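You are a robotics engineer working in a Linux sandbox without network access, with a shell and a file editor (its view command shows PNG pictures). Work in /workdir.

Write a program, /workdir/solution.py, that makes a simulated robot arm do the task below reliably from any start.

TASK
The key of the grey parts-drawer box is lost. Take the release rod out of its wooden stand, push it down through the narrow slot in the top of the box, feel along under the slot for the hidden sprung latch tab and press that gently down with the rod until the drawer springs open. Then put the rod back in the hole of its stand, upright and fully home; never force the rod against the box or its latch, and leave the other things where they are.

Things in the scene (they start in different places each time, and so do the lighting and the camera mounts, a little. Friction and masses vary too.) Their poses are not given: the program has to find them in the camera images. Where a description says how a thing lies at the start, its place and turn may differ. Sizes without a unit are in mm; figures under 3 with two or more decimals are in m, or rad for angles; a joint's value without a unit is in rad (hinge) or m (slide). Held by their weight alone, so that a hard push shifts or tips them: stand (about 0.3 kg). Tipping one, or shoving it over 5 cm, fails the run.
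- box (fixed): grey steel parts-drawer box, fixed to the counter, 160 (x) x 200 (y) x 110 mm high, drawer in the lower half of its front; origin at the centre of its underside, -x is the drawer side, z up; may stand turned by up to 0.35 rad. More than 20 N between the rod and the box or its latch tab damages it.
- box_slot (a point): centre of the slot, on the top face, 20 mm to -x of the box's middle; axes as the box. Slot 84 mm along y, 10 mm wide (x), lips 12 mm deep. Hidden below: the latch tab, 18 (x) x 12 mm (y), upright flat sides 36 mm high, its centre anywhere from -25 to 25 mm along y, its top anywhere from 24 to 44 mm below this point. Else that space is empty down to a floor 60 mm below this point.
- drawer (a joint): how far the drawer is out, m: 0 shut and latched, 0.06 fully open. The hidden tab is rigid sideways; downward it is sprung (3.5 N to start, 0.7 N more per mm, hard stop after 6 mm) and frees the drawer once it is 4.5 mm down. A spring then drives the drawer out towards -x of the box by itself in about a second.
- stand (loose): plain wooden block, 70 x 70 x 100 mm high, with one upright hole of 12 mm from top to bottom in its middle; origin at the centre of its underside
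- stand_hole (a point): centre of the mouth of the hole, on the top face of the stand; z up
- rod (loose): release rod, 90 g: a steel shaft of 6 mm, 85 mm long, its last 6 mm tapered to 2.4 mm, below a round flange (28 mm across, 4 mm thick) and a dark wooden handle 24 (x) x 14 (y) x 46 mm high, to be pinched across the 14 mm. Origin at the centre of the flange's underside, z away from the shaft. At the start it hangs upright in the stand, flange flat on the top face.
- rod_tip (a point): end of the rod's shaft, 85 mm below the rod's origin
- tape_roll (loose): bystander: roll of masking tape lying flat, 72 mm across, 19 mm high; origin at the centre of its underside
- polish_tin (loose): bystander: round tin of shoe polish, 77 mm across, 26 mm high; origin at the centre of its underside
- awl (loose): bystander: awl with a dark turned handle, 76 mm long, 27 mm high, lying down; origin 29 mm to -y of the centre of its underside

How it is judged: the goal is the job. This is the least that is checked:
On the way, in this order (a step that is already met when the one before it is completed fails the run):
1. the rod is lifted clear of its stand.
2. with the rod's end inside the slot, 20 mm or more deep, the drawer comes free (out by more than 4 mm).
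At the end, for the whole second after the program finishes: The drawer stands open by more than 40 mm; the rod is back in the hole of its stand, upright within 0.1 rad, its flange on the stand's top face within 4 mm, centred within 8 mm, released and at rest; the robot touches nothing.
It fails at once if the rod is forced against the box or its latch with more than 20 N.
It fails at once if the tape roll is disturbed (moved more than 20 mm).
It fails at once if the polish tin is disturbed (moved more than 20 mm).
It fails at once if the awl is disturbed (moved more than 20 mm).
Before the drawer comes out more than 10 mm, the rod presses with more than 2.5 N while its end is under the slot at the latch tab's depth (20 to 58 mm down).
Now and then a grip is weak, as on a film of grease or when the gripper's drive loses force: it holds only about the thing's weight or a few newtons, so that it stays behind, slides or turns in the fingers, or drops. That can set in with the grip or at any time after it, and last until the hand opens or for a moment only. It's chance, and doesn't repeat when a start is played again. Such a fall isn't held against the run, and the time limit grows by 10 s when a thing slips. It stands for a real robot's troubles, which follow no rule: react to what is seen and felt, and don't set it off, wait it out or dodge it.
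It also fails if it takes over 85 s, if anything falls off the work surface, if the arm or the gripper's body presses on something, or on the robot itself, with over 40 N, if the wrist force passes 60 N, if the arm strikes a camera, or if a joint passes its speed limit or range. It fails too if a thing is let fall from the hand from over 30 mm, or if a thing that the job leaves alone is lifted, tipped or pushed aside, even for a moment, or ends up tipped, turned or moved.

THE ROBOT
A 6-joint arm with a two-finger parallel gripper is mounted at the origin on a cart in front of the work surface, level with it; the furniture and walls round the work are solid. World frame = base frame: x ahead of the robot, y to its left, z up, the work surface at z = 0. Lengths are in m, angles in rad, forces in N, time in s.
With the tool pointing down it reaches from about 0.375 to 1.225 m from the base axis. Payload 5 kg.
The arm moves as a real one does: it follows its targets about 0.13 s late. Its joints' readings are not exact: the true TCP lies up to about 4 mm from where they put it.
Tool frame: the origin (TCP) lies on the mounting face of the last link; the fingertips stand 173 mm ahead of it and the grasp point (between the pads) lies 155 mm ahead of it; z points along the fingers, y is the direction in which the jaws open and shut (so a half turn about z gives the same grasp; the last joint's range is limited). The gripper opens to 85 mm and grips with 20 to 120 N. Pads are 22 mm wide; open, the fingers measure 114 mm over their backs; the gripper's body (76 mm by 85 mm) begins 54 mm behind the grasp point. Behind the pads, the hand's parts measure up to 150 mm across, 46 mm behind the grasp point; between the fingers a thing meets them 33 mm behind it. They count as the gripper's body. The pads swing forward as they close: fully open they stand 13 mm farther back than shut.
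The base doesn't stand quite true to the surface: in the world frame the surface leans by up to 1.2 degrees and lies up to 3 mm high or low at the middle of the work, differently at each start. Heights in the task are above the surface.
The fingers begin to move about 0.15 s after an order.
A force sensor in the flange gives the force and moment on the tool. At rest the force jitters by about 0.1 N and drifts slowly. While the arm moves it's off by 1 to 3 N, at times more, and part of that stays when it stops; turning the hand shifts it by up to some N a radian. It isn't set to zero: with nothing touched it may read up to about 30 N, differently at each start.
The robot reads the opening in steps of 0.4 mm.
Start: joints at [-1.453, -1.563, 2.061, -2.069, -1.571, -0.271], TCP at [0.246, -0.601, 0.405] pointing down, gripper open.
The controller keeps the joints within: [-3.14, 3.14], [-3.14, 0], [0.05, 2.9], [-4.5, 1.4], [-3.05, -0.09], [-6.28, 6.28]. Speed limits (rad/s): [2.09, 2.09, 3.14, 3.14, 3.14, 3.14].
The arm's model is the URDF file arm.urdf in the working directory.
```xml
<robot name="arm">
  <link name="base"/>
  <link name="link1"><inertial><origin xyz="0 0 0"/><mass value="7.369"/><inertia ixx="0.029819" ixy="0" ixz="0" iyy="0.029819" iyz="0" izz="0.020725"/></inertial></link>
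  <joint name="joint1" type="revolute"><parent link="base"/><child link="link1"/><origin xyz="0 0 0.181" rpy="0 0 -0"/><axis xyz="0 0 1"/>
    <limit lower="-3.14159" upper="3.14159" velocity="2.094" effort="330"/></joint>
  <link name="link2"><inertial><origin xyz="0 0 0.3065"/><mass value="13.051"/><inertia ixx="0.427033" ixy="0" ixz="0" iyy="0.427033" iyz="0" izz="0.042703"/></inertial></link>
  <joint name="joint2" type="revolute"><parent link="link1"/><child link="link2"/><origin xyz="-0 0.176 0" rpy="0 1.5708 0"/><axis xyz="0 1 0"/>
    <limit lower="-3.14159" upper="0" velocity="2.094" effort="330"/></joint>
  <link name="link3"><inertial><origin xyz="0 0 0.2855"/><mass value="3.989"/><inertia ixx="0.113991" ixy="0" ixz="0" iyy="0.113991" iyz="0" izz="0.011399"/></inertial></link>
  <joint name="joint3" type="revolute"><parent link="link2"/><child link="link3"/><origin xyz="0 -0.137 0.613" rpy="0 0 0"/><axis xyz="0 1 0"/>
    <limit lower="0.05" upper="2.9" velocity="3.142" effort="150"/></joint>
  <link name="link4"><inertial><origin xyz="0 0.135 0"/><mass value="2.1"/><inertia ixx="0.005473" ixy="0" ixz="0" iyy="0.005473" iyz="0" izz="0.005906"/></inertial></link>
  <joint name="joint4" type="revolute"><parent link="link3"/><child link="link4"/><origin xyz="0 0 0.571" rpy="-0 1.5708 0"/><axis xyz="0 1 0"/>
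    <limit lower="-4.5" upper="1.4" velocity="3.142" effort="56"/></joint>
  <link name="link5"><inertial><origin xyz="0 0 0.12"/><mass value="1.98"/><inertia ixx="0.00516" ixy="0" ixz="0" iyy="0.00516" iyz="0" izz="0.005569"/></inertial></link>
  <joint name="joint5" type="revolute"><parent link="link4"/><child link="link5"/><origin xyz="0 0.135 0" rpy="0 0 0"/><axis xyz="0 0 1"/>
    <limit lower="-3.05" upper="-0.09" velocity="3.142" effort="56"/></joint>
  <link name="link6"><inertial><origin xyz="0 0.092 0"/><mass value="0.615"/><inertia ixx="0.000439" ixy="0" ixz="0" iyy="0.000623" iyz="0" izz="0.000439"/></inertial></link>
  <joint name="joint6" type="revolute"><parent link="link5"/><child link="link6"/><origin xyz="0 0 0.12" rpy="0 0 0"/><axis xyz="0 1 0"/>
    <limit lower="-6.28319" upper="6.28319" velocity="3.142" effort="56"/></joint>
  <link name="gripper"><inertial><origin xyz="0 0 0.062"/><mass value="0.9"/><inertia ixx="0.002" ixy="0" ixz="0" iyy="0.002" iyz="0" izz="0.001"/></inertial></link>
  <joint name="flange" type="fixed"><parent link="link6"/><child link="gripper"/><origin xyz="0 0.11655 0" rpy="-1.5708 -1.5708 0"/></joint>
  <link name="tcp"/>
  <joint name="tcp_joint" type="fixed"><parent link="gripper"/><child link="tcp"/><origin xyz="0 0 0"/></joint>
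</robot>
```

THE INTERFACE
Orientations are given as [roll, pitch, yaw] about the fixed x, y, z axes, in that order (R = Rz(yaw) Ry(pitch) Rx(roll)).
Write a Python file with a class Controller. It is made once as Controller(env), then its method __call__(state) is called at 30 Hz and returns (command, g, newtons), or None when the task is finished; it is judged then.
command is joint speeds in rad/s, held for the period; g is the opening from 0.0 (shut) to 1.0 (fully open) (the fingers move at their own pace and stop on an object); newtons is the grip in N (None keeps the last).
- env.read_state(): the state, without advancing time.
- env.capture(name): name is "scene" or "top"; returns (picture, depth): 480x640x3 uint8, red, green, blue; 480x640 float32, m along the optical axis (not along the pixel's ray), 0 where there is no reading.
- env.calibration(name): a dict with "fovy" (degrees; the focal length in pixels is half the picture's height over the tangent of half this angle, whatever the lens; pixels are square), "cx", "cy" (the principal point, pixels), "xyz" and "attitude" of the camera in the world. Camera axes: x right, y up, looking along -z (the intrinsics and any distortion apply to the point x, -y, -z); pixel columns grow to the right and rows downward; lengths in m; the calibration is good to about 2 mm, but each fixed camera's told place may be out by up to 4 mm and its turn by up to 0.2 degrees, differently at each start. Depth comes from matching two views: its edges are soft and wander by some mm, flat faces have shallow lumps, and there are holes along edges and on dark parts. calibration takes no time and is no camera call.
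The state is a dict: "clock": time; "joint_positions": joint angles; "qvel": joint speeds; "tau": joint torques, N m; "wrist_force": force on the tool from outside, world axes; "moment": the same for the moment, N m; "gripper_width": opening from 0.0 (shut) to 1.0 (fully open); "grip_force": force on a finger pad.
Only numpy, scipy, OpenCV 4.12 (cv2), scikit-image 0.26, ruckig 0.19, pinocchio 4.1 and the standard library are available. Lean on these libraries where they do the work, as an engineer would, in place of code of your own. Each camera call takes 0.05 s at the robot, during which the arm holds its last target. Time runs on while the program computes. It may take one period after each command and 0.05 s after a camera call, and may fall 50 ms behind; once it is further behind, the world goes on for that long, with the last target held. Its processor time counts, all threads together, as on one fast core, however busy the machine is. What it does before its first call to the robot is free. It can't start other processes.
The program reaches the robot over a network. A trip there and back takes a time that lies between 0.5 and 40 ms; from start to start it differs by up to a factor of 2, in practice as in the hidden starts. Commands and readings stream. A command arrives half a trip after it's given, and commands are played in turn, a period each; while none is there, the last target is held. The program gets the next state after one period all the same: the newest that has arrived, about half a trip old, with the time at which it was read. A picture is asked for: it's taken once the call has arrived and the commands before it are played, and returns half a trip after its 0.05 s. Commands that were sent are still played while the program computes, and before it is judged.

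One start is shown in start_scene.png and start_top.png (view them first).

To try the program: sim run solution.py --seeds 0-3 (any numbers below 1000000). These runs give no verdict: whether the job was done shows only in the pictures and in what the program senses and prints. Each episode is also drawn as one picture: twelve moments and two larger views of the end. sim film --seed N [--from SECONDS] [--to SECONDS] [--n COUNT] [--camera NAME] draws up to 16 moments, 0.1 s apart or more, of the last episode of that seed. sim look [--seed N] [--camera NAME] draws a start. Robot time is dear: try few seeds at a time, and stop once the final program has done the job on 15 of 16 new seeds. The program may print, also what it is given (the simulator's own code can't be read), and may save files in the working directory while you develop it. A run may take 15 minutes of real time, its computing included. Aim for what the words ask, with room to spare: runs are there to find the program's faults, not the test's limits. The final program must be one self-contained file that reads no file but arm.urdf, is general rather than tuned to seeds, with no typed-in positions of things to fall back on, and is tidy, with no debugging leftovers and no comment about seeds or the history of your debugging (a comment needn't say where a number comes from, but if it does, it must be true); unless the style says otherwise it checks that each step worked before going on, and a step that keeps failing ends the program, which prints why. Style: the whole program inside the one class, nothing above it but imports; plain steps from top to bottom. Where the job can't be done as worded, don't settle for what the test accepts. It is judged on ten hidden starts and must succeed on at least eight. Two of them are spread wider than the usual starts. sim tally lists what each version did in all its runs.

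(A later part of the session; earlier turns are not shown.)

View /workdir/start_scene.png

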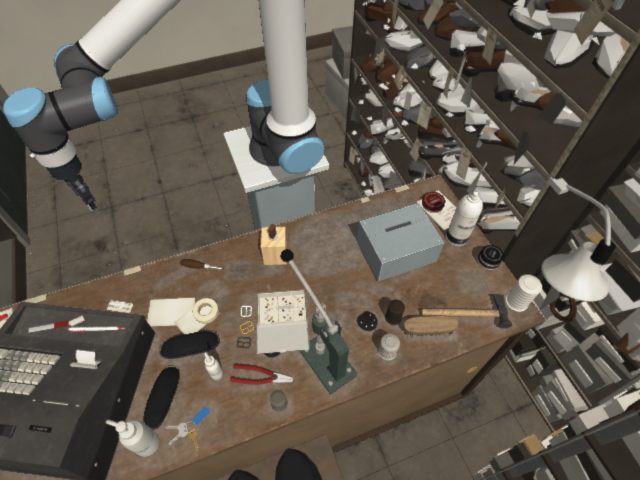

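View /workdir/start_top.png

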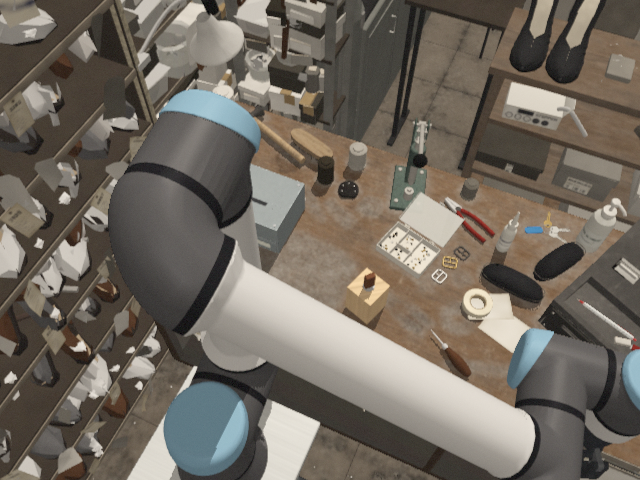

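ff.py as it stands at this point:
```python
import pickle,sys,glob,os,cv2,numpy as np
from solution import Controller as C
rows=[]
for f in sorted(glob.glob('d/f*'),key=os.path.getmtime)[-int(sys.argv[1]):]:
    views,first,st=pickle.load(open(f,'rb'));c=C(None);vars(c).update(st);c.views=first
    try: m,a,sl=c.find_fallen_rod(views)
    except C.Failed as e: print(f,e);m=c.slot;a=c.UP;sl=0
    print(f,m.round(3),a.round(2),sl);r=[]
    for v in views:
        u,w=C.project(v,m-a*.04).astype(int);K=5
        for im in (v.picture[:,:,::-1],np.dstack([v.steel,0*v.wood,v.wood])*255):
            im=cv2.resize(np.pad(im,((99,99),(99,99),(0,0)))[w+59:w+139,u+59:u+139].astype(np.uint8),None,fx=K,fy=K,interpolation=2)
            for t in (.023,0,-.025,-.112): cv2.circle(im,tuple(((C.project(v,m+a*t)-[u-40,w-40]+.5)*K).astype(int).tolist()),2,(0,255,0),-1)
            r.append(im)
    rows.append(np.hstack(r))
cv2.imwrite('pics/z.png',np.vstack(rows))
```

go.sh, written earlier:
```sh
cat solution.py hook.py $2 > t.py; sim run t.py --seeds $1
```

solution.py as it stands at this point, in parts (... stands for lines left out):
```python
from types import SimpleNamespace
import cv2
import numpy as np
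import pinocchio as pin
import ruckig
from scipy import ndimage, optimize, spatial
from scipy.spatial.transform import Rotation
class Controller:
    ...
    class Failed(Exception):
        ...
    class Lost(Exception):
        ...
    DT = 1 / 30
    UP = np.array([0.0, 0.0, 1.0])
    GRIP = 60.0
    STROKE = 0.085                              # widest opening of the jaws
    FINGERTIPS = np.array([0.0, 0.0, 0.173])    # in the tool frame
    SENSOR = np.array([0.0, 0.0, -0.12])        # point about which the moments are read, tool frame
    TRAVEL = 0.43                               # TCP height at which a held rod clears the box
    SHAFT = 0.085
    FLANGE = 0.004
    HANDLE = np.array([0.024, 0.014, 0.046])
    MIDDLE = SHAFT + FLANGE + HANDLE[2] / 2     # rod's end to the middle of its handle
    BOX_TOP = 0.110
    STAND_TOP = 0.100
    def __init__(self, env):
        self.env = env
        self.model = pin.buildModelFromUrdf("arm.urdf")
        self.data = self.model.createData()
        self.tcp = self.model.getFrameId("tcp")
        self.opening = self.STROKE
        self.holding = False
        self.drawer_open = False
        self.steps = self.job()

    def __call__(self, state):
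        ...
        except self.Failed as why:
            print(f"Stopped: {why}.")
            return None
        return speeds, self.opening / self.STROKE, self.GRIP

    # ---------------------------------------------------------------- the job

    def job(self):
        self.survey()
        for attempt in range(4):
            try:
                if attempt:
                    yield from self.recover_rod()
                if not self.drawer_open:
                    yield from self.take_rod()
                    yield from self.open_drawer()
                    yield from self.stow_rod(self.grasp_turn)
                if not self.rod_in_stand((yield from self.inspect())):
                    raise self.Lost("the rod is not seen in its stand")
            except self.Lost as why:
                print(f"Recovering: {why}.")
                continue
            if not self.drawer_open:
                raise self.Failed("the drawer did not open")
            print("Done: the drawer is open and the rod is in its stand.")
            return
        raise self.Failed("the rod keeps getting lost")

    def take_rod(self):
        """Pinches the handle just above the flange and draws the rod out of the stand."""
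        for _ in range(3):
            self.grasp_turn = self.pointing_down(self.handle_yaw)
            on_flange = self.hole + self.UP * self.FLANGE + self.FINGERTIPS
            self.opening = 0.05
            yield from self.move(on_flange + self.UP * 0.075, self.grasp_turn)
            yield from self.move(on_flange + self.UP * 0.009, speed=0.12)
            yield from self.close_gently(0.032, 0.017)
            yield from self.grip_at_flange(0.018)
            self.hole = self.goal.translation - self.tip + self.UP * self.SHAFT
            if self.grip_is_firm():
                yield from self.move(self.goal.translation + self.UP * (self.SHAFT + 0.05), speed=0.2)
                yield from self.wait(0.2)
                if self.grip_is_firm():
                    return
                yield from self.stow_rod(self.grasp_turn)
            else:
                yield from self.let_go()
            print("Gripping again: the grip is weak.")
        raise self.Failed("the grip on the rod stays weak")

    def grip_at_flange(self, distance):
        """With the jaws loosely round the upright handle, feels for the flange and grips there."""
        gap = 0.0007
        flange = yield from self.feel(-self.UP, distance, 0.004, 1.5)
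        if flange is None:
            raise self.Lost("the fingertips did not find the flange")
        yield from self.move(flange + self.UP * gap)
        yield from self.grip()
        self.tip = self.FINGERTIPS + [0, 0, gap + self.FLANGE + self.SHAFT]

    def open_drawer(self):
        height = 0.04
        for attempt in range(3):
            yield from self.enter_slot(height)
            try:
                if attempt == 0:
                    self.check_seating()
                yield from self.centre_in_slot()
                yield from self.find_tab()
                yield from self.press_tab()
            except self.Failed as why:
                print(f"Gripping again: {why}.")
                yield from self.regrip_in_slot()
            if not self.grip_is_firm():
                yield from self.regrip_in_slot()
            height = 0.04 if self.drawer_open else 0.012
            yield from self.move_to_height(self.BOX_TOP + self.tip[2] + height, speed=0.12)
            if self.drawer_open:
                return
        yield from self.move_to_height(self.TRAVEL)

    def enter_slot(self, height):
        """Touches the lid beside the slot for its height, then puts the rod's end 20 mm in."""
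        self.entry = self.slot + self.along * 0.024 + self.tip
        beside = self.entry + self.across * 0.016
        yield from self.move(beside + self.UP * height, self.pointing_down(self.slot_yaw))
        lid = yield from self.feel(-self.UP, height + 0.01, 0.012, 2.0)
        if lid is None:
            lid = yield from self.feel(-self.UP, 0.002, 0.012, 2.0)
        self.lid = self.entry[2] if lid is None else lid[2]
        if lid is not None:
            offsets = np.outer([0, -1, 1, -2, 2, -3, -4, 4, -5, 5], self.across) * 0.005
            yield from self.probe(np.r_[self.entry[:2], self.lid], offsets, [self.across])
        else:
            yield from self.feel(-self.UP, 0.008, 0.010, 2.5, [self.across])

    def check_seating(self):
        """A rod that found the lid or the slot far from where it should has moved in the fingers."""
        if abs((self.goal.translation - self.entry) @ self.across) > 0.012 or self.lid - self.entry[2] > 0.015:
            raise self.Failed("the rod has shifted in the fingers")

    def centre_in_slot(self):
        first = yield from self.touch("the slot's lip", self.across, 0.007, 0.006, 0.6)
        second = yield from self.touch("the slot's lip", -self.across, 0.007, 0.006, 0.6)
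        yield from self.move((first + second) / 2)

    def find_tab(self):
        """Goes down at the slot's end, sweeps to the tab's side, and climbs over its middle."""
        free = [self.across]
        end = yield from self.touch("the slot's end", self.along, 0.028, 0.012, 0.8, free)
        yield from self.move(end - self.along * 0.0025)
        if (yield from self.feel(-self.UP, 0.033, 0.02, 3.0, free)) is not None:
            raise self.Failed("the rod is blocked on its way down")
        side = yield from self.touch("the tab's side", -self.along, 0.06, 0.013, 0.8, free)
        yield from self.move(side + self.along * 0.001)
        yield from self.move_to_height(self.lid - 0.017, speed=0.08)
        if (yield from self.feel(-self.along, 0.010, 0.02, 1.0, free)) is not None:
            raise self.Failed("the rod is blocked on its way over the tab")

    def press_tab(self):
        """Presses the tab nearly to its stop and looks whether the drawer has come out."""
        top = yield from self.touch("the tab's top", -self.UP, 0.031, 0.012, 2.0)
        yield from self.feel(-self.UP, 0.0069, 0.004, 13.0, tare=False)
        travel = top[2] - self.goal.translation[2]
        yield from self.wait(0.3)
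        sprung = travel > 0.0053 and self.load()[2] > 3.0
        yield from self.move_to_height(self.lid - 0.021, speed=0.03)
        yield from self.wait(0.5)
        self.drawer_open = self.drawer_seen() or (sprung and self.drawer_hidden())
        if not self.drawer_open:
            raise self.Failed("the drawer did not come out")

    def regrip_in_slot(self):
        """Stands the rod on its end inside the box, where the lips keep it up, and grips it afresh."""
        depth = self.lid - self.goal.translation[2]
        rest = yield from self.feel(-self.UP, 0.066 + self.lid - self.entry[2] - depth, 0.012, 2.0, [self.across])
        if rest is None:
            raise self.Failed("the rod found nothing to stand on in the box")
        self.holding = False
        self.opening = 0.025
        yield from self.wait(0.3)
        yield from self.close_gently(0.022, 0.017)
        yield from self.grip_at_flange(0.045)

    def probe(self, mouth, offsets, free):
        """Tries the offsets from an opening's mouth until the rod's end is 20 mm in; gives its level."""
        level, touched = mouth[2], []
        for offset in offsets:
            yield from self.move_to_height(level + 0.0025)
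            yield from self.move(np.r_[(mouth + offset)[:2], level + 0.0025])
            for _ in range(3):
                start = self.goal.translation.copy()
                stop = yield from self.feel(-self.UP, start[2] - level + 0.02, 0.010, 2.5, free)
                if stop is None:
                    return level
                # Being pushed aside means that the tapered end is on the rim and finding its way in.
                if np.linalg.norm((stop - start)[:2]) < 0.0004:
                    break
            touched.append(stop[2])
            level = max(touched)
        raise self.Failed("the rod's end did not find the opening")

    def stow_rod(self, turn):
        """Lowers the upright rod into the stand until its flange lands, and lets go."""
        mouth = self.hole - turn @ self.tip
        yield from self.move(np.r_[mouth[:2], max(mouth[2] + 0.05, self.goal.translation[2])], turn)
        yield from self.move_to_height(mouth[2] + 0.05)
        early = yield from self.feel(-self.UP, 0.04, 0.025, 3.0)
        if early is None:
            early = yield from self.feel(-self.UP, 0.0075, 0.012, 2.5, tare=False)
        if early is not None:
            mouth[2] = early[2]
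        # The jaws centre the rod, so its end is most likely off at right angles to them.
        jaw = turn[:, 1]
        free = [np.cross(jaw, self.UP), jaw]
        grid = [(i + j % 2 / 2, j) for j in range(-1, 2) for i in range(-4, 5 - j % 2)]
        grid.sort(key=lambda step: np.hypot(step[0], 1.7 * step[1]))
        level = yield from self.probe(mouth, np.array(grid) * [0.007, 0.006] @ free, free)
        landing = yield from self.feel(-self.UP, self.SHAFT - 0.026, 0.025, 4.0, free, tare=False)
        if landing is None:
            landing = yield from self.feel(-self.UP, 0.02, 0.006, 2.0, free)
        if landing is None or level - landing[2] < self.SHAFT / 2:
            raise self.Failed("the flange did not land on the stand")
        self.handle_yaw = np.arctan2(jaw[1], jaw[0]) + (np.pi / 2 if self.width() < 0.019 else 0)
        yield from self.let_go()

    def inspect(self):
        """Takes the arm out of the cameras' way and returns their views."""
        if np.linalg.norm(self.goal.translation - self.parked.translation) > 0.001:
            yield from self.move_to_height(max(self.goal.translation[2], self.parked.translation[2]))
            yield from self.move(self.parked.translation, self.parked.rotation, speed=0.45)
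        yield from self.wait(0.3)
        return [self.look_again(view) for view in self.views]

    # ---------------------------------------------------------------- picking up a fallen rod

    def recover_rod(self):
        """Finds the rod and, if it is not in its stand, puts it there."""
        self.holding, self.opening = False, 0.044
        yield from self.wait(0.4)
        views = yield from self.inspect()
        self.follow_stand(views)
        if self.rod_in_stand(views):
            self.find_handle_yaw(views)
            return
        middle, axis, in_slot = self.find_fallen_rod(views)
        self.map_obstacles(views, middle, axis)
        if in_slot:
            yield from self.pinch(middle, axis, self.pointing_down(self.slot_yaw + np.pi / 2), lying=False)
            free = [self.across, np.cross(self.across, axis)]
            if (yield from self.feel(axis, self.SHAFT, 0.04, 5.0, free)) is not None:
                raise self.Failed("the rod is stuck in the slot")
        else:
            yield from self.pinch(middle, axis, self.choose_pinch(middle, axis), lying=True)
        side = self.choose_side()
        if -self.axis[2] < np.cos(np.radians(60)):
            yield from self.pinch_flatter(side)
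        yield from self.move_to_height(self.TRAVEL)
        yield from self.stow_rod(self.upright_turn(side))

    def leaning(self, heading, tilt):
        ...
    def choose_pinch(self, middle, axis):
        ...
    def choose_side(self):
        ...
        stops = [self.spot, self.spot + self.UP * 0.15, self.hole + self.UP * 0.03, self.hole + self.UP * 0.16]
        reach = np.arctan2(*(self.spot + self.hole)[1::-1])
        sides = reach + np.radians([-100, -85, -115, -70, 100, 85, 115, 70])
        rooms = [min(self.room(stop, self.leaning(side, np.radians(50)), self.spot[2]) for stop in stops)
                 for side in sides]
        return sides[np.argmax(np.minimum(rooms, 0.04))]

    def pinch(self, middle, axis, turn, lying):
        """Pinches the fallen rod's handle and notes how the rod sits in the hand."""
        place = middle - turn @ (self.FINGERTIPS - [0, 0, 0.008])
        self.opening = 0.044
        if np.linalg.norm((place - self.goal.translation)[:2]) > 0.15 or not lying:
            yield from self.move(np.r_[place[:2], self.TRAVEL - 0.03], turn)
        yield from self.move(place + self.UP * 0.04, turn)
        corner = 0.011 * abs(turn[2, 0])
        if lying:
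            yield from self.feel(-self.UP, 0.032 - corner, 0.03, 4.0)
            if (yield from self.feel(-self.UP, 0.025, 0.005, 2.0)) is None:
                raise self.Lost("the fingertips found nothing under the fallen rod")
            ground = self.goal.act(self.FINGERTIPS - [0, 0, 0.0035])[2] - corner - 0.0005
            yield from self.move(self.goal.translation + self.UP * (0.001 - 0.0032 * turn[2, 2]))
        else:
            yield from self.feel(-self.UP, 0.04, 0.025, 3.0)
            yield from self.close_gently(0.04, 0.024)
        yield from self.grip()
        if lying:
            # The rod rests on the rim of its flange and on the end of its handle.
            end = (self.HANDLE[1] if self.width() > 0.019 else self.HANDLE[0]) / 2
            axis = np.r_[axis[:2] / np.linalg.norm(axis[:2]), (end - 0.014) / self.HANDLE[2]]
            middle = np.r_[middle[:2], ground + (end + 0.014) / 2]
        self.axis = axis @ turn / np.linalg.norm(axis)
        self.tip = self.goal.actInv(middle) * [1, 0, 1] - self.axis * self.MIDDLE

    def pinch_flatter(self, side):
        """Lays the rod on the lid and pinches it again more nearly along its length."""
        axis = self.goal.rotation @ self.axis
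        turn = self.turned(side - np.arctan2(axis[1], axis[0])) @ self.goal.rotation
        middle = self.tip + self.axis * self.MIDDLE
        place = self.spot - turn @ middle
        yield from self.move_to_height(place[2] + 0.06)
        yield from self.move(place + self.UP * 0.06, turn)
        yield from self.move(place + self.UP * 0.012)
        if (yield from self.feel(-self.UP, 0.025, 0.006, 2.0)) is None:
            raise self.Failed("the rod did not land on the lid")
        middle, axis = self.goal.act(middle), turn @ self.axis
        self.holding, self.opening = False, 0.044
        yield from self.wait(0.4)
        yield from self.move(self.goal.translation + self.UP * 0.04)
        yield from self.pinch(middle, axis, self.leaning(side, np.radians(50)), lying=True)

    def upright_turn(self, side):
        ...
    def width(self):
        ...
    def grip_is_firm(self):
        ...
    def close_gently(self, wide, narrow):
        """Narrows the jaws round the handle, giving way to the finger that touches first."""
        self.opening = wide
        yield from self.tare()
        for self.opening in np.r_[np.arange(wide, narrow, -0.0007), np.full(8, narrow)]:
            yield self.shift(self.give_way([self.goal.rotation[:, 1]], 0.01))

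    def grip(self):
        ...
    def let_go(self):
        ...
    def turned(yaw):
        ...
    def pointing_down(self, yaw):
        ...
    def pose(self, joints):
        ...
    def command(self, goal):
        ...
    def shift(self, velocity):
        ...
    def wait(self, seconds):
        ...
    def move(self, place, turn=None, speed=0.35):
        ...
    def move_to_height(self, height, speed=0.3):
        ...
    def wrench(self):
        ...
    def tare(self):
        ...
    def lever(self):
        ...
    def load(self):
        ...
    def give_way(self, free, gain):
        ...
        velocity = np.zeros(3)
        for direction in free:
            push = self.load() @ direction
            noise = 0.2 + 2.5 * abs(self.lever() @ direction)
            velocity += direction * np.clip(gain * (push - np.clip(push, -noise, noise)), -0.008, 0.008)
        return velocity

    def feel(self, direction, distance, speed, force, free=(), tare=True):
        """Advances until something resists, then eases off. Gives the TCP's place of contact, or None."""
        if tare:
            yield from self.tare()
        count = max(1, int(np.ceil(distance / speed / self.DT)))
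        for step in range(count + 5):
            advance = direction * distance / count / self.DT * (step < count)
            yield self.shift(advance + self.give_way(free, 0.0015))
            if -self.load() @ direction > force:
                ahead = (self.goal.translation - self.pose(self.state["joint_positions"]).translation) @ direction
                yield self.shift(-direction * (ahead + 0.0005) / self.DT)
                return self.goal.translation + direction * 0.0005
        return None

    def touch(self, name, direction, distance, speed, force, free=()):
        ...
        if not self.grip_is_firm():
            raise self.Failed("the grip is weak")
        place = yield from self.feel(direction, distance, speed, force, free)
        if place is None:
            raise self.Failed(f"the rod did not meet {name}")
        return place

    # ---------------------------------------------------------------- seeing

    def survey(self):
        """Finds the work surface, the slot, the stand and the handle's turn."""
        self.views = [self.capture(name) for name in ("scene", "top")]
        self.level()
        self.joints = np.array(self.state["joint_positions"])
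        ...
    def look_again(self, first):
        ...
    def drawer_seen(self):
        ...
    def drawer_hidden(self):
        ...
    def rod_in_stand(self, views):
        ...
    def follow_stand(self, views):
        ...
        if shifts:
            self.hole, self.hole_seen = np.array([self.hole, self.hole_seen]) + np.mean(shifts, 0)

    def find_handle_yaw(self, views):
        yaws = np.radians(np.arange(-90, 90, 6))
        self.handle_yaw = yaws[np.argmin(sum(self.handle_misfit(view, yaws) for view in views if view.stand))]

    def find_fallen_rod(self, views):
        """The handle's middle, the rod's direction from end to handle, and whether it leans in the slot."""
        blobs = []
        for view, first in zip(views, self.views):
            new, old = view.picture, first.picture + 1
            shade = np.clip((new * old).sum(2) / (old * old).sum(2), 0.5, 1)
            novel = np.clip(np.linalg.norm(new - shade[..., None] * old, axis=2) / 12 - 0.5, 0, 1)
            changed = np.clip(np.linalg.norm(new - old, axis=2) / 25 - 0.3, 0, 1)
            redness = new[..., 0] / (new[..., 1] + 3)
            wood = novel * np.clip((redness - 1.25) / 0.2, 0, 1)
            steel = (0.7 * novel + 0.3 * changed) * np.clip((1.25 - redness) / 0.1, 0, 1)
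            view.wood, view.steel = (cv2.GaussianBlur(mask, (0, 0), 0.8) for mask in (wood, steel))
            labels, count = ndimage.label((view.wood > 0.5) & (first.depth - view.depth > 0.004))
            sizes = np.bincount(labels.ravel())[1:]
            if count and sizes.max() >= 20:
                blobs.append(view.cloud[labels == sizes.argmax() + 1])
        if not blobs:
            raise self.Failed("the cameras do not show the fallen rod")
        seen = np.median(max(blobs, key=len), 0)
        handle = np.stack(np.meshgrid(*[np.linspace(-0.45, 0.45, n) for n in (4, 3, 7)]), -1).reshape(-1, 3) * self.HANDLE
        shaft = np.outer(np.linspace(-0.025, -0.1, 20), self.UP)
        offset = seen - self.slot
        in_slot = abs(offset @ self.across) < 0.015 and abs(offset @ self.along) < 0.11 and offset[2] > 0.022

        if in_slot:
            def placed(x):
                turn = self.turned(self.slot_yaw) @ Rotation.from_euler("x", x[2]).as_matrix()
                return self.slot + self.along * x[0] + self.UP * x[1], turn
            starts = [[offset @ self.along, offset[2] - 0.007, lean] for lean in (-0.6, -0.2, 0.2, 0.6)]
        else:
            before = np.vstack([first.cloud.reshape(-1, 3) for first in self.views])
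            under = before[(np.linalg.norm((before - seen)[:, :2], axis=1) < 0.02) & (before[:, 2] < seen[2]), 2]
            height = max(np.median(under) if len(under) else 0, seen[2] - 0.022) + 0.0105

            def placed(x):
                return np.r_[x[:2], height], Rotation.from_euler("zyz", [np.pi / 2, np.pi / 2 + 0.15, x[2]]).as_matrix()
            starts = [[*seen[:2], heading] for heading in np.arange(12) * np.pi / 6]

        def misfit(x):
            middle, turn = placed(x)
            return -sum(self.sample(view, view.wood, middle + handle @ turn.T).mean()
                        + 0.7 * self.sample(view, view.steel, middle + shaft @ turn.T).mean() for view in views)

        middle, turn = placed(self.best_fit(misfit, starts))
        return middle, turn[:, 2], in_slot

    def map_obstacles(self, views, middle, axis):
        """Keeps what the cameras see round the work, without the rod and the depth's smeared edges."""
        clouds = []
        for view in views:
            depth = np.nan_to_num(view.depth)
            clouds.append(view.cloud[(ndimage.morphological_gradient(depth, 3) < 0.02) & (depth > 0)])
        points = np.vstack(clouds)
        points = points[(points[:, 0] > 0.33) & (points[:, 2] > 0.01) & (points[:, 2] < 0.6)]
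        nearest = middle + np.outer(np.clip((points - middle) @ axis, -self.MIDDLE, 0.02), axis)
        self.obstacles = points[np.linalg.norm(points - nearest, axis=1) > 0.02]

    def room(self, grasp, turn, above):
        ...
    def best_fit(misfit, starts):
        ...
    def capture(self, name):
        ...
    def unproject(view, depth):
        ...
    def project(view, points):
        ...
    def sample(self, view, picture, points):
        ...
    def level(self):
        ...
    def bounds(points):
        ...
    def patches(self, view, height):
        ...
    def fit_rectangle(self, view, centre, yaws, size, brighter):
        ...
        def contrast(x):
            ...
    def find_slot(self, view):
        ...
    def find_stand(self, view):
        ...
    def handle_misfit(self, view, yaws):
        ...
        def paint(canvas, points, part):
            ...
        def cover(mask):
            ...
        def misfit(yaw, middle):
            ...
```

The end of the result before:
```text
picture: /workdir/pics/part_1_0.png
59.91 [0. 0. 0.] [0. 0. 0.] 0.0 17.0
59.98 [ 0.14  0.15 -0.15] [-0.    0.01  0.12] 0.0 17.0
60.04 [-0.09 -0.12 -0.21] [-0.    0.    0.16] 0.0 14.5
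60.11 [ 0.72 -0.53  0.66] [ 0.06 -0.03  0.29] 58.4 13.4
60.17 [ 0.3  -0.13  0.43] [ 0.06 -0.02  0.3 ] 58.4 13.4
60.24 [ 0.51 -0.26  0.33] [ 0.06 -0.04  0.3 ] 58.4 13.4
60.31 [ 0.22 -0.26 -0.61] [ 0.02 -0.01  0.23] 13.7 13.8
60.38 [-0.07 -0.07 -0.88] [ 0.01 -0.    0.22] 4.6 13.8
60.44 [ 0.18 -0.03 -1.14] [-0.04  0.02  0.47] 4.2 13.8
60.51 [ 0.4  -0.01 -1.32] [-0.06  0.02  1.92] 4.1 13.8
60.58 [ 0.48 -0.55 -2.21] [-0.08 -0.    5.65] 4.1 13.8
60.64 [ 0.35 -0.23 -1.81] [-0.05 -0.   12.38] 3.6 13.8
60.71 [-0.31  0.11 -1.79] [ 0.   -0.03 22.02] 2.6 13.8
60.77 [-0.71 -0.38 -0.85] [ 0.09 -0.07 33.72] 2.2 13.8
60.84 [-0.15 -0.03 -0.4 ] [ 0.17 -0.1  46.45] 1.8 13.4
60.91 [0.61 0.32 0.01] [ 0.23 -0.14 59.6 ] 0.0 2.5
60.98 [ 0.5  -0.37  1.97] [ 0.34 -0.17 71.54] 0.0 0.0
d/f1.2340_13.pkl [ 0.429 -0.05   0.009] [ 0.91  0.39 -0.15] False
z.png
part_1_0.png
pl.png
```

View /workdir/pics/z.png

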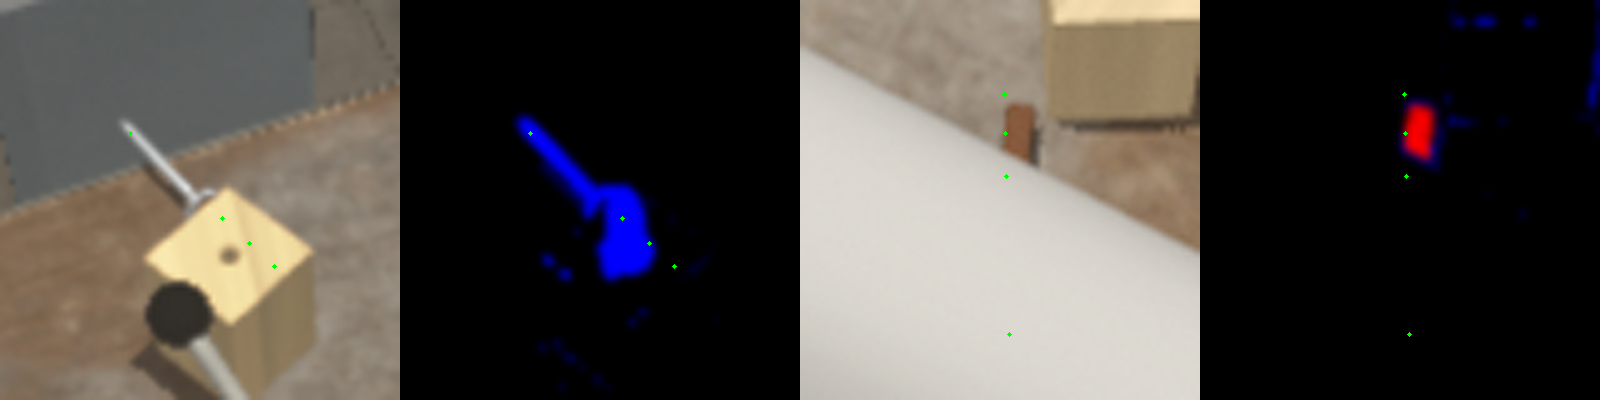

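```bash
cd /workdir; python - <<'E'
s=open('solution.py').read()
def rep(a,b,new):
    global s
    i=s.index(a);j=s.index(b,i);s=s[:i]+new+s[j:]
def sub(a,b):
    global s
    assert s.count(a)==1,(a,s.count(a));s=s.replace(a,b)
rep("    def job(self):","    # ---------------------------------------------------------------- picking",'''    def job(self):
        self.survey()
        for attempt in range(4):
            try:
                if attempt:
                    yield from self.recover_rod()
                if not self.drawer_open:
                    yield from self.take_rod()
                    yield from self.open_drawer()
                    yield from self.stow_rod(self.grasp_turn, doubt=0.009)
                yield from self.check_stowed()
            except self.Lost as why:
                print(f"Recovering: {why}.")
                continue
            if not self.drawer_open:
                raise self.Failed("the drawer did not open")
            print("Done: the drawer is open and the rod is in its stand.")
            return
        raise self.Failed("the rod keeps getting lost")

    def take_rod(self):
        """Pinches the handle just above the flange and draws the rod out of the stand."""
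        for _ in range(3):
            self.grasp_turn = self.pointing_down(self.handle_yaw)
            on_flange = self.hole + self.UP * self.FLANGE + self.FINGERTIPS
            self.opening = 0.05
            yield from self.move(on_flange + self.UP * 0.075, self.grasp_turn, speed=0.45)
            yield from self.move(on_flange + self.UP * self.height_doubt, speed=0.15)
            yield from self.close_gently(0.032, 0.017)
            yield from self.grip_at_flange(0.018)
            self.hole, self.height_doubt = self.goal.translation - self.tip + self.UP * self.SHAFT, 0.003
            if not self.grip_is_firm():
                yield from self.let_go()
            elif (yield from self.lift_out()):
                return
            print("Gripping again: the grip did not hold.")
        raise self.Failed("the grip on the rod does not hold")

    def grip_at_flange(self, distance):
        """With the jaws loosely round the upright handle, feels for the flange and grips there."""
        gap = 0.0007
        flange = yield from self.feel(-self.UP, [(distance, 0.005)], 1.5)
        if flange is None:
            raise self.Lost("the fingertips did not find the flange")
        yield from self.move(flange + self.UP * gap)
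        yield from self.grip()
        self.tip = self.FINGERTIPS + [0, 0, gap + self.FLANGE + self.SHAFT]

    def lift_out(self):
        """Lifts the rod clear. If the grip gives, the rod ends up back in the hole and this is False."""
        try:
            yield from self.move(self.goal.translation + self.UP * (self.SHAFT + 0.05), speed=0.2)
            yield from self.wait(0.1)
            if not self.grip_is_firm():
                yield from self.stow_rod(self.grasp_turn, doubt=0.009)
        except self.Lost:
            self.opening = 0.05
            yield from self.wait(0.5)
        return self.holding

    def open_drawer(self):
        height = 0.04
        for attempt in range(3):
            yield from self.enter_slot(height)
            try:
                if attempt == 0:
                    self.check_seating()
                yield from self.centre_in_slot()
                yield from self.find_tab()
                yield from self.press_tab()
                if not self.grip_is_firm():
                    raise self.Failed("the grip is weak")
            except self.Failed as why:
                print(f"Gripping again: {why}.")
                yield from self.regrip_in_slot()
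            if self.drawer_open:
                break
            height = 0.01
            yield from self.move_to_height(self.BOX_TOP + self.tip[2] + height, speed=0.12)
        yield from self.move_to_height(self.BOX_TOP + self.tip[2] + 0.04, speed=0.15)

    def enter_slot(self, height):
        """Touches the lid beside the slot for its height, then puts the rod's end 20 mm in."""
        self.entry = self.slot + self.along * 0.024 + self.tip
        yield from self.move(self.entry + self.across * 0.016 + self.UP * height, self.pointing_down(self.slot_yaw))
        yield from self.tare()
        lid = yield from self.feel(-self.UP, [(height + 0.02, 0.013)], 2.0, [self.across])
        if lid is None:
            # The rod's end has dropped into the slot instead.
            self.lid = self.entry[2]
            return
        self.lid = lid[2]
        self.tip[2] += max(0.0, self.lid - self.entry[2])
        offsets = np.outer([0, -1, 1, -2, 2, -3, -4, 4, -5, 5], self.across) * 0.005
        yield from self.probe(np.r_[self.entry[:2], self.lid], offsets, [self.across], doubt=0.005)

    def check_seating(self):
        """A rod that found the lid or the slot far from where it should has moved in the fingers."""
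        if abs((self.goal.translation - self.entry) @ self.across) > 0.012 or self.lid - self.entry[2] > 0.015:
            raise self.Failed("the rod has shifted in the fingers")

    def centre_in_slot(self):
        first = yield from self.touch("the slot's lip", self.across, [(0.007, 0.007)], 0.6)
        second = yield from self.touch("the slot's lip", -self.across, [(0.007, 0.007)], 0.6)
        yield from self.move((first + second) / 2)

    def find_tab(self):
        """Goes down at the slot's end, sweeps to the tab's side, and climbs over its middle."""
        free = [self.across]
        end = yield from self.touch("the slot's end", self.along, [(0.028, 0.015)], 0.8, free)
        yield from self.move(end - self.along * 0.0025)
        yield from self.tare()
        if (yield from self.feel(-self.UP, [(0.033, 0.022)], 3.0, free)) is not None:
            raise self.Failed("the rod is blocked on its way down")
        side = yield from self.touch("the tab's side", -self.along, [(0.06, 0.015)], 0.8, free)
        yield from self.move(side + self.along * 0.001)
        yield from self.move_to_height(self.lid - 0.017, speed=0.08)
        yield from self.tare()
        if (yield from self.feel(-self.along, [(0.010, 0.02)], 1.0, free)) is not None:
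            raise self.Failed("the rod is blocked on its way over the tab")

    def press_tab(self):
        """Presses the tab nearly to its stop and looks whether the drawer has come out."""
        top = yield from self.touch("the tab's top", -self.UP, [(0.031, 0.014)], 2.0)
        yield from self.feel(-self.UP, [(0.007, 0.005)], 13.0)
        yield from self.wait(0.25)
        sprung = top[2] - self.goal.translation[2] > 0.0053 and self.load()[2] > 3.0
        yield from self.move_to_height(self.lid - 0.021, speed=0.03)
        for _ in range(4):
            yield from self.wait(0.25)
            self.drawer_open = self.drawer_seen()
            if self.drawer_open:
                return
        if not (sprung and self.drawer_hidden()):
            raise self.Failed("the drawer did not come out")
        print("The box hides the drawer from the camera; going by the feel of the tab.")
        self.drawer_open = True

    def regrip_in_slot(self):
        """Stands the rod on its end inside the box, where the lips keep it up, and grips it afresh."""
        lowest = self.BOX_TOP - 0.067 + self.FINGERTIPS[2] + self.FLANGE + self.SHAFT
        yield from self.tare()
        if (yield from self.feel(-self.UP, [(self.goal.translation[2] - lowest, 0.013)], 2.0, [self.across])) is None:
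            raise self.Failed("the rod found nothing to stand on in the box")
        self.holding, self.opening = False, 0.025
        yield from self.wait(0.2)
        yield from self.close_gently(0.025, 0.017)
        yield from self.grip_at_flange(0.045)

    def probe(self, mouth, offsets, free, doubt):
        """Tries the offsets from an opening's mouth until the rod's end is 20 mm in; gives its level."""
        level, touched = mouth[2], []
        for offset in offsets:
            above = max(level + 0.0025, self.goal.translation[2])
            yield from self.move_to_height(above)
            yield from self.move(np.r_[(mouth + offset)[:2], above])
            yield from self.tare()
            for _ in range(3):
                start = self.goal.translation.copy()
                legs = [(start[2] - level + doubt, 0.011), (0.02 - doubt, 0.022)]
                stop = yield from self.feel(-self.UP, legs, 2.5, free)
                if stop is None:
                    return level
                # Being pushed aside means that the tapered end is on the rim and finding its way in.
                if np.linalg.norm((stop - start)[:2]) < 0.0004:
                    break
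            touched.append(stop[2])
            level = max(touched)
        raise self.Failed("the rod's end did not find the opening")

    def stow_rod(self, turn, doubt):
        """Lowers the upright rod, its length known to within the doubt, into the stand and lets go."""
        mouth = self.hole - turn @ self.tip
        yield from self.move(np.r_[mouth[:2], max(mouth[2] + 0.05, self.goal.translation[2])], turn)
        yield from self.move_to_height(mouth[2] + 0.05)
        yield from self.tare()
        early = yield from self.feel(-self.UP, [(0.05 - doubt, 0.025)], 3.0)
        if early is not None:
            mouth[2] = early[2]
        # The jaws centre the rod, so its end is most likely off at right angles to them.
        jaw = turn[:, 1]
        free = [np.cross(jaw, self.UP), jaw]
        grid = [(i + j % 2 / 2, j) for j in range(-1, 2) for i in range(-4, 5 - j % 2)]
        grid.sort(key=lambda step: np.hypot(step[0], 1.7 * step[1]))
        level = yield from self.probe(mouth, np.array(grid) * [0.007, 0.006] @ free, free, doubt)
        legs = [(self.SHAFT - 0.02 - doubt, 0.025), (2 * doubt + 0.01, 0.007)]
        landing = yield from self.feel(-self.UP, legs, 3.0, free)
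        if landing is None or level - landing[2] < self.SHAFT / 2:
            raise self.Failed("the flange did not land on the stand")
        self.handle_yaw = np.arctan2(jaw[1], jaw[0]) + (np.pi / 2 if self.width() < 0.019 else 0)
        yield from self.let_go()

    def check_stowed(self):
        yield from self.move_to_height(self.STAND_TOP + 0.11 + self.FINGERTIPS[2])
        yield from self.wait(0.3)
        if not self.rod_in_stand([self.look_again(self.views[0])]):
            if not self.rod_in_stand((yield from self.inspect())):
                raise self.Lost("the rod is not seen in its stand")

    def inspect(self):
        """Takes the arm back to where it stood for the first views, and returns fresh ones."""
        if np.linalg.norm(self.goal.translation - self.parked.translation) > 0.001:
            yield from self.move_to_height(max(self.goal.translation[2], self.parked.translation[2]))
            yield from self.move(self.parked.translation, self.parked.rotation, speed=0.5)
        yield from self.wait(0.3)
        return [self.look_again(view) for view in self.views]

''')
sub("        self.drawer_open = False\n","        self.drawer_open = False\n        self.height_doubt = 0.009               # how far the stand's top may be from where it is thought\n")
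sub("""            if (yield from self.feel(axis, self.SHAFT, 0.04, 5.0, free))""","""            yield from self.tare()
            if (yield from self.feel(axis, [(0.01, 0.015), (self.SHAFT - 0.01, 0.04)], 5.0, free))""")
sub("self.stow_rod(self.upright_turn(side))","self.stow_rod(self.upright_turn(side), doubt=0.013)")
sub("""        self.map_obstacles(views, middle, axis)
""","""        self.map_obstacles(views, middle, axis)
        turn = self.pointing_down(self.slot_yaw + np.pi / 2) if in_slot else self.choose_pinch(middle, axis)
        yield from self.move(np.r_[(middle - turn @ self.FINGERTIPS)[:2], self.TRAVEL], turn, speed=0.45)
""")
sub("self.pinch(middle, axis, self.pointing_down(self.slot_yaw + np.pi / 2), lying=False)","self.pinch_leaning(middle, axis)")
sub("self.pinch(middle, axis, self.choose_pinch(middle, axis), lying=True)","self.pinch_lying(middle, axis, turn)")
rep("    def pinch(self,","    def pinch_flatter",'''    def pinch_leaning(self, middle, axis):
        """Pinches the handle of a rod that leans in the slot."""
        yield from self.move(middle + self.FINGERTIPS + self.UP * 0.025)
        yield from self.tare()
        yield from self.feel(-self.UP, [(0.033, 0.022)], 3.0)
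        yield from self.close_gently(0.04, 0.024)
        yield from self.grip()
        self.note_hold(middle, axis)

    def pinch_lying(self, middle, axis, turn):
        """Feels for the ground on either side of the lying rod's handle and pinches just above it."""
        corner = 0.011 * abs(turn[2, 0])
        place = middle - turn @ (self.FINGERTIPS - [0, 0, 0.008])
        yield from self.move(place + self.UP * 0.025, turn)
        yield from self.tare()
        if (yield from self.feel(-self.UP, [(0.019 - corner, 0.022), (0.025, 0.007)], 2.5)) is None:
            raise self.Lost("the fingertips found nothing under the fallen rod")
        # The half-open fingertips stand 3.5 mm back and come forward as they close.
        ground = self.goal.act(self.FINGERTIPS - [0, 0, 0.0035])[2] - corner - 0.0005
        yield from self.move(self.goal.translation + self.UP * (0.001 - 0.0035 * turn[2, 2]))
        yield from self.grip()
        # The rod rests on the rim of its flange and on the end of its handle.
        end = (self.HANDLE[1] if self.width() > 0.019 else self.HANDLE[0]) / 2
        axis = np.r_[axis[:2] / np.linalg.norm(axis[:2]), (end - 0.014) / self.HANDLE[2]]
        self.note_hold(np.r_[middle[:2], ground + (end + 0.014) / 2], axis / np.linalg.norm(axis))

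    def note_hold(self, middle, axis):
        """Notes the rod's direction and end in the tool frame."""
        self.axis = axis @ self.goal.rotation
        self.tip = self.goal.actInv(middle) * [1, 0, 1] - self.axis * self.MIDDLE

''')
sub("""        yield from self.move(place + self.UP * 0.012)
        if (yield from self.feel(-self.UP, 0.025, 0.006, 2.0))""","""        yield from self.move(place + self.UP * 0.009)
        yield from self.tare()
        if (yield from self.feel(-self.UP, [(0.022, 0.008)], 2.0))""")
sub("""self.UP * 0.04)
        yield from self.pinch(middle, axis, self.leaning(side, np.radians(50)), lying=True)""","""self.UP * 0.025)
        yield from self.pinch_lying(middle, axis, self.leaning(side, np.radians(50)))""")
sub("np.arange(wide, narrow, -0.0007), np.full(8, narrow)","np.arange(wide, narrow, -0.0008), np.full(7, narrow)")
rep("    def feel(self,","    # ---------------------------------------------------------------- seeing",'''    def feel(self, direction, legs, force, free=()):
        """Advances by legs of (distance, speed) until something resists, then eases off.

        Gives the TCP's place of contact, or None if there was none.
        """
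        speeds = []
        for distance, speed in legs:
            count = int(np.ceil(distance / speed / self.DT))
            speeds += [distance / count / self.DT for _ in range(count)]
        for speed in speeds + [0.0] * 4:
            yield self.shift(direction * speed + self.give_way(free, 0.0015))
            if -self.load() @ direction > force:
                ahead = (self.goal.translation - self.pose(self.state["joint_positions"]).translation) @ direction
                yield self.shift(-direction * (ahead + 0.0005) / self.DT)
                place = self.goal.translation + direction * 0.0005
                yield from self.wait(0.13)
                return place
        return None

    def touch(self, name, direction, legs, force, free=()):
        """Feels with a firmly held rod for something that has to be there."""
        if not self.grip_is_firm():
            raise self.Failed("the grip is weak")
        place = yield from self.feel(direction, legs, force, free)
        if place is None:
            raise self.Failed(f"the rod did not meet {name}")
        return place

''')
rep("    def find_fallen_rod(","    def map_obstacles",'''    def find_fallen_rod(self, views):
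        """The handle's middle, the rod's direction from end to handle, and whether it leans in the slot."""
        seen = self.spot_handle(views)
        for view in views:
            hidden = view.cloud[..., 2] > seen[2] + 0.04
            view.wood[hidden] = view.steel[hidden] = 0.4
        offset = seen - self.slot
        in_slot = abs(offset @ self.across) < 0.015 and abs(offset @ self.along) < 0.11 and offset[2] > 0.022
        if in_slot:
            starts = [[offset @ self.along, offset[2] - 0.007, lean] for lean in (-0.6, -0.2, 0.2, 0.6)]
        else:
            starts = [[*seen[:2], heading] for heading in np.arange(12) * np.pi / 6]
            before = np.vstack([first.cloud.reshape(-1, 3) for first in self.views])
            under = before[(np.linalg.norm((before - seen)[:, :2], axis=1) < 0.02) & (before[:, 2] < seen[2]), 2]
            height = max(np.median(under) if len(under) else 0, seen[2] - 0.022) + 0.0105
        handle = np.stack(np.meshgrid(*[np.linspace(-0.45, 0.45, n) for n in (4, 3, 7)]), -1).reshape(-1, 3) * self.HANDLE
        shaft = np.outer(np.linspace(-0.025, -0.108, 20), self.UP)

        def placed(x):
            if in_slot:
                turn = Rotation.from_euler("xz", [x[2], self.slot_yaw])
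                return self.slot + self.along * x[0] + self.UP * x[1], turn.as_matrix()
            return np.r_[x[:2], height], Rotation.from_euler("zyz", [np.pi / 2, np.pi / 2 + 0.1, x[2]]).as_matrix()

        def misfit(x):
            middle, turn = placed(x)
            return -sum(self.sample(view, view.wood, middle + handle @ turn.T).mean()
                        + 0.7 * self.sample(view, view.steel, middle + shaft @ turn.T).mean() for view in views)

        middle, turn = placed(self.best_fit(misfit, starts))
        return middle, turn[:, 2], in_slot

    def spot_handle(self, views):
        """Marks what is new, shadows apart, as wood or steel; gives the largest wooden thing's place."""
        blobs = []
        for view, first in zip(views, self.views):
            new, old, risen = view.picture, first.picture + 1, first.depth - view.depth
            shade = np.clip((new * old).sum(2) / (old * old).sum(2), 0.5, 1)
            novel = np.clip(np.linalg.norm(new - shade[..., None] * old, axis=2) / 12 - 0.5, 0, 1)
            changed = np.clip(np.linalg.norm(new - old, axis=2) / 25 - 0.3, 0, 1)
            redness = new[..., 0] / (new[..., 1] + 3)
            wood = novel * np.clip((redness - 1.25) / 0.2, 0, 1)
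            steel = (0.7 * novel + 0.3 * changed) * np.clip((1.25 - redness) / 0.1, 0, 1)
            view.wood, view.steel = (cv2.GaussianBlur(mask * ~(risen < -0.01), (0, 0), 0.8) for mask in (wood, steel))
            labels, count = ndimage.label((view.wood > 0.5) & (risen > 0.004))
            sizes = np.bincount(labels.ravel())[1:]
            if count and sizes.max() >= 15:
                blobs.append(view.cloud[labels == sizes.argmax() + 1])
        if not blobs:
            raise self.Failed("the cameras do not show the fallen rod")
        return np.median(max(blobs, key=len), 0)

''')
open('solution.py','w').write(s)
h=open('hook.py').read().replace("'pinch',","'pinch_lying','pinch_leaning','check_stowed',")
open('hook.py','w').write(h)
E
python ff.py 1; cp pics/z.png pics/z0.png
cat > f1.py <<'E'
Controller.FAULT={'1.2687':('enter_slot',1.1,.25,.022),'1.2253':('find_tab',1.0,.5,.03),'1.2143':('enter_slot',0.3,.25,.022)}
E
sh go.sh 1-3 f1.py; python ff.py 4
```

View /workdir/pics/z.png

```text
d/f1.2340_13.pkl [ 0.415 -0.055  0.009] [ 0.93  0.36 -0.1 ] False
seed 1: stopped at 95.01 s: out of time (95.01 s, 0.92 s of it while the program computed)
  peaks (forces smoothed over 0.04 s; joint_speed as a share of its limit): {'wrist_N': 14.49, 'joint_speed': 0.63}
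  printed:
    Recovering: the rod slipped out of the hand.
    Gripping again: the grip did not hold.
    1.2687 [0.0 take_rod] z6.4 [7.5 enter_sl] WEAK@8.8 [9.1 x] [9.5 inspect] FOUND [658. 297.  10.] [-0.78  0.61 -0.1 ] False tilt0 [12.3 x] [16.0 pinch_ly] z27.5 [20.8 pinch_fl] z5.8 [27.1 pinch_ly] z28.3 [32.8 x] WEAK@33.6 [34.0 stow_rod] z- z11.3 z2.5 z2.5 z2.5 z2.5 z2.5 z2.5 z- z62.9 [58.3 take_rod] z3.1 WEAK@63.5 [64.7 stow_rod] z- z- z65.1 [74.6 take_rod] z3.0 [79.5 enter_sl]
seed 2: ran (62.78 s, 1.18 s of it while the program computed)
  peaks (forces smoothed over 0.04 s; joint_speed as a share of its limit): {'wrist_N': 31.57, 'joint_speed': 0.62}
  printed:
    Gripping again: the rod is blocked on its way down.
    Recovering: the jaws did not close on the handle.
    Recovering: the jaws did not close on the handle.
    Recovering: the jaws did not close on the handle.
    Recovering: the jaws did not close on the handle.
    Stopped: the rod keeps getting lost.
    1.2253 [0.0 take_rod] z7.8 [7.8 enter_sl] z39.6 z- [15.7 centre_i] x1.8 x4.0 [17.4 find_tab] y13.9 WEAK@18.6 z0.0 [19.5 regrip_i] z0.3 z33.1 [28.7 x] [29.1 inspect] FOUND [494. 237. 137.] [ 0.21 -0.97 -0.1 ] False tilt47 [32.7 x] [35.8 pinch_ly] z26.2 [41.0 x] [41.4 inspect] FOUND [486. 244. 127.] [0.11 0.37 0.92] True [45.1 x] [48.1 pinch_le] z-0.6 [51.4 x] [51.8 inspect] FOUND [491. 234. 134.] [-0.02 -0.99 -0.1 ] False tilt47 [55.5 x] [58.5 pinch_ly] z7.1 [61.3 x]
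seed 3: stopped at 26.71 s: the force at the wrist passed 60 N (26.71 s, 0.93 s of it while the program computed)
  peaks (forces smoothed over 0.04 s; joint_speed as a share of its limit): {'wrist_N': 74.55, 'joint_speed': 0.53}
  printed:
    Recovering: the rod slipped out of the hand.
seed 1 drawn, picture: /workdir/pics/film_23_1.png
seed 2 drawn, picture: /workdir/pics/film_23_2.png
seed 3 drawn, picture: /workdir/pics/film_23_3.png
3 run
d/f1.2687_12.pkl [0.658 0.297 0.01 ] [-0.78  0.61 -0.1 ] False
d/f1.2253_32.pkl [0.494 0.237 0.137] [ 0.21 -0.97 -0.1 ] False
d/f1.2253_45.pkl [0.486 0.244 0.127] [0.11 0.37 0.92] True
d/f1.2253_55.pkl [0.491 0.234 0.134] [-0.02 -0.99 -0.1 ] False
```

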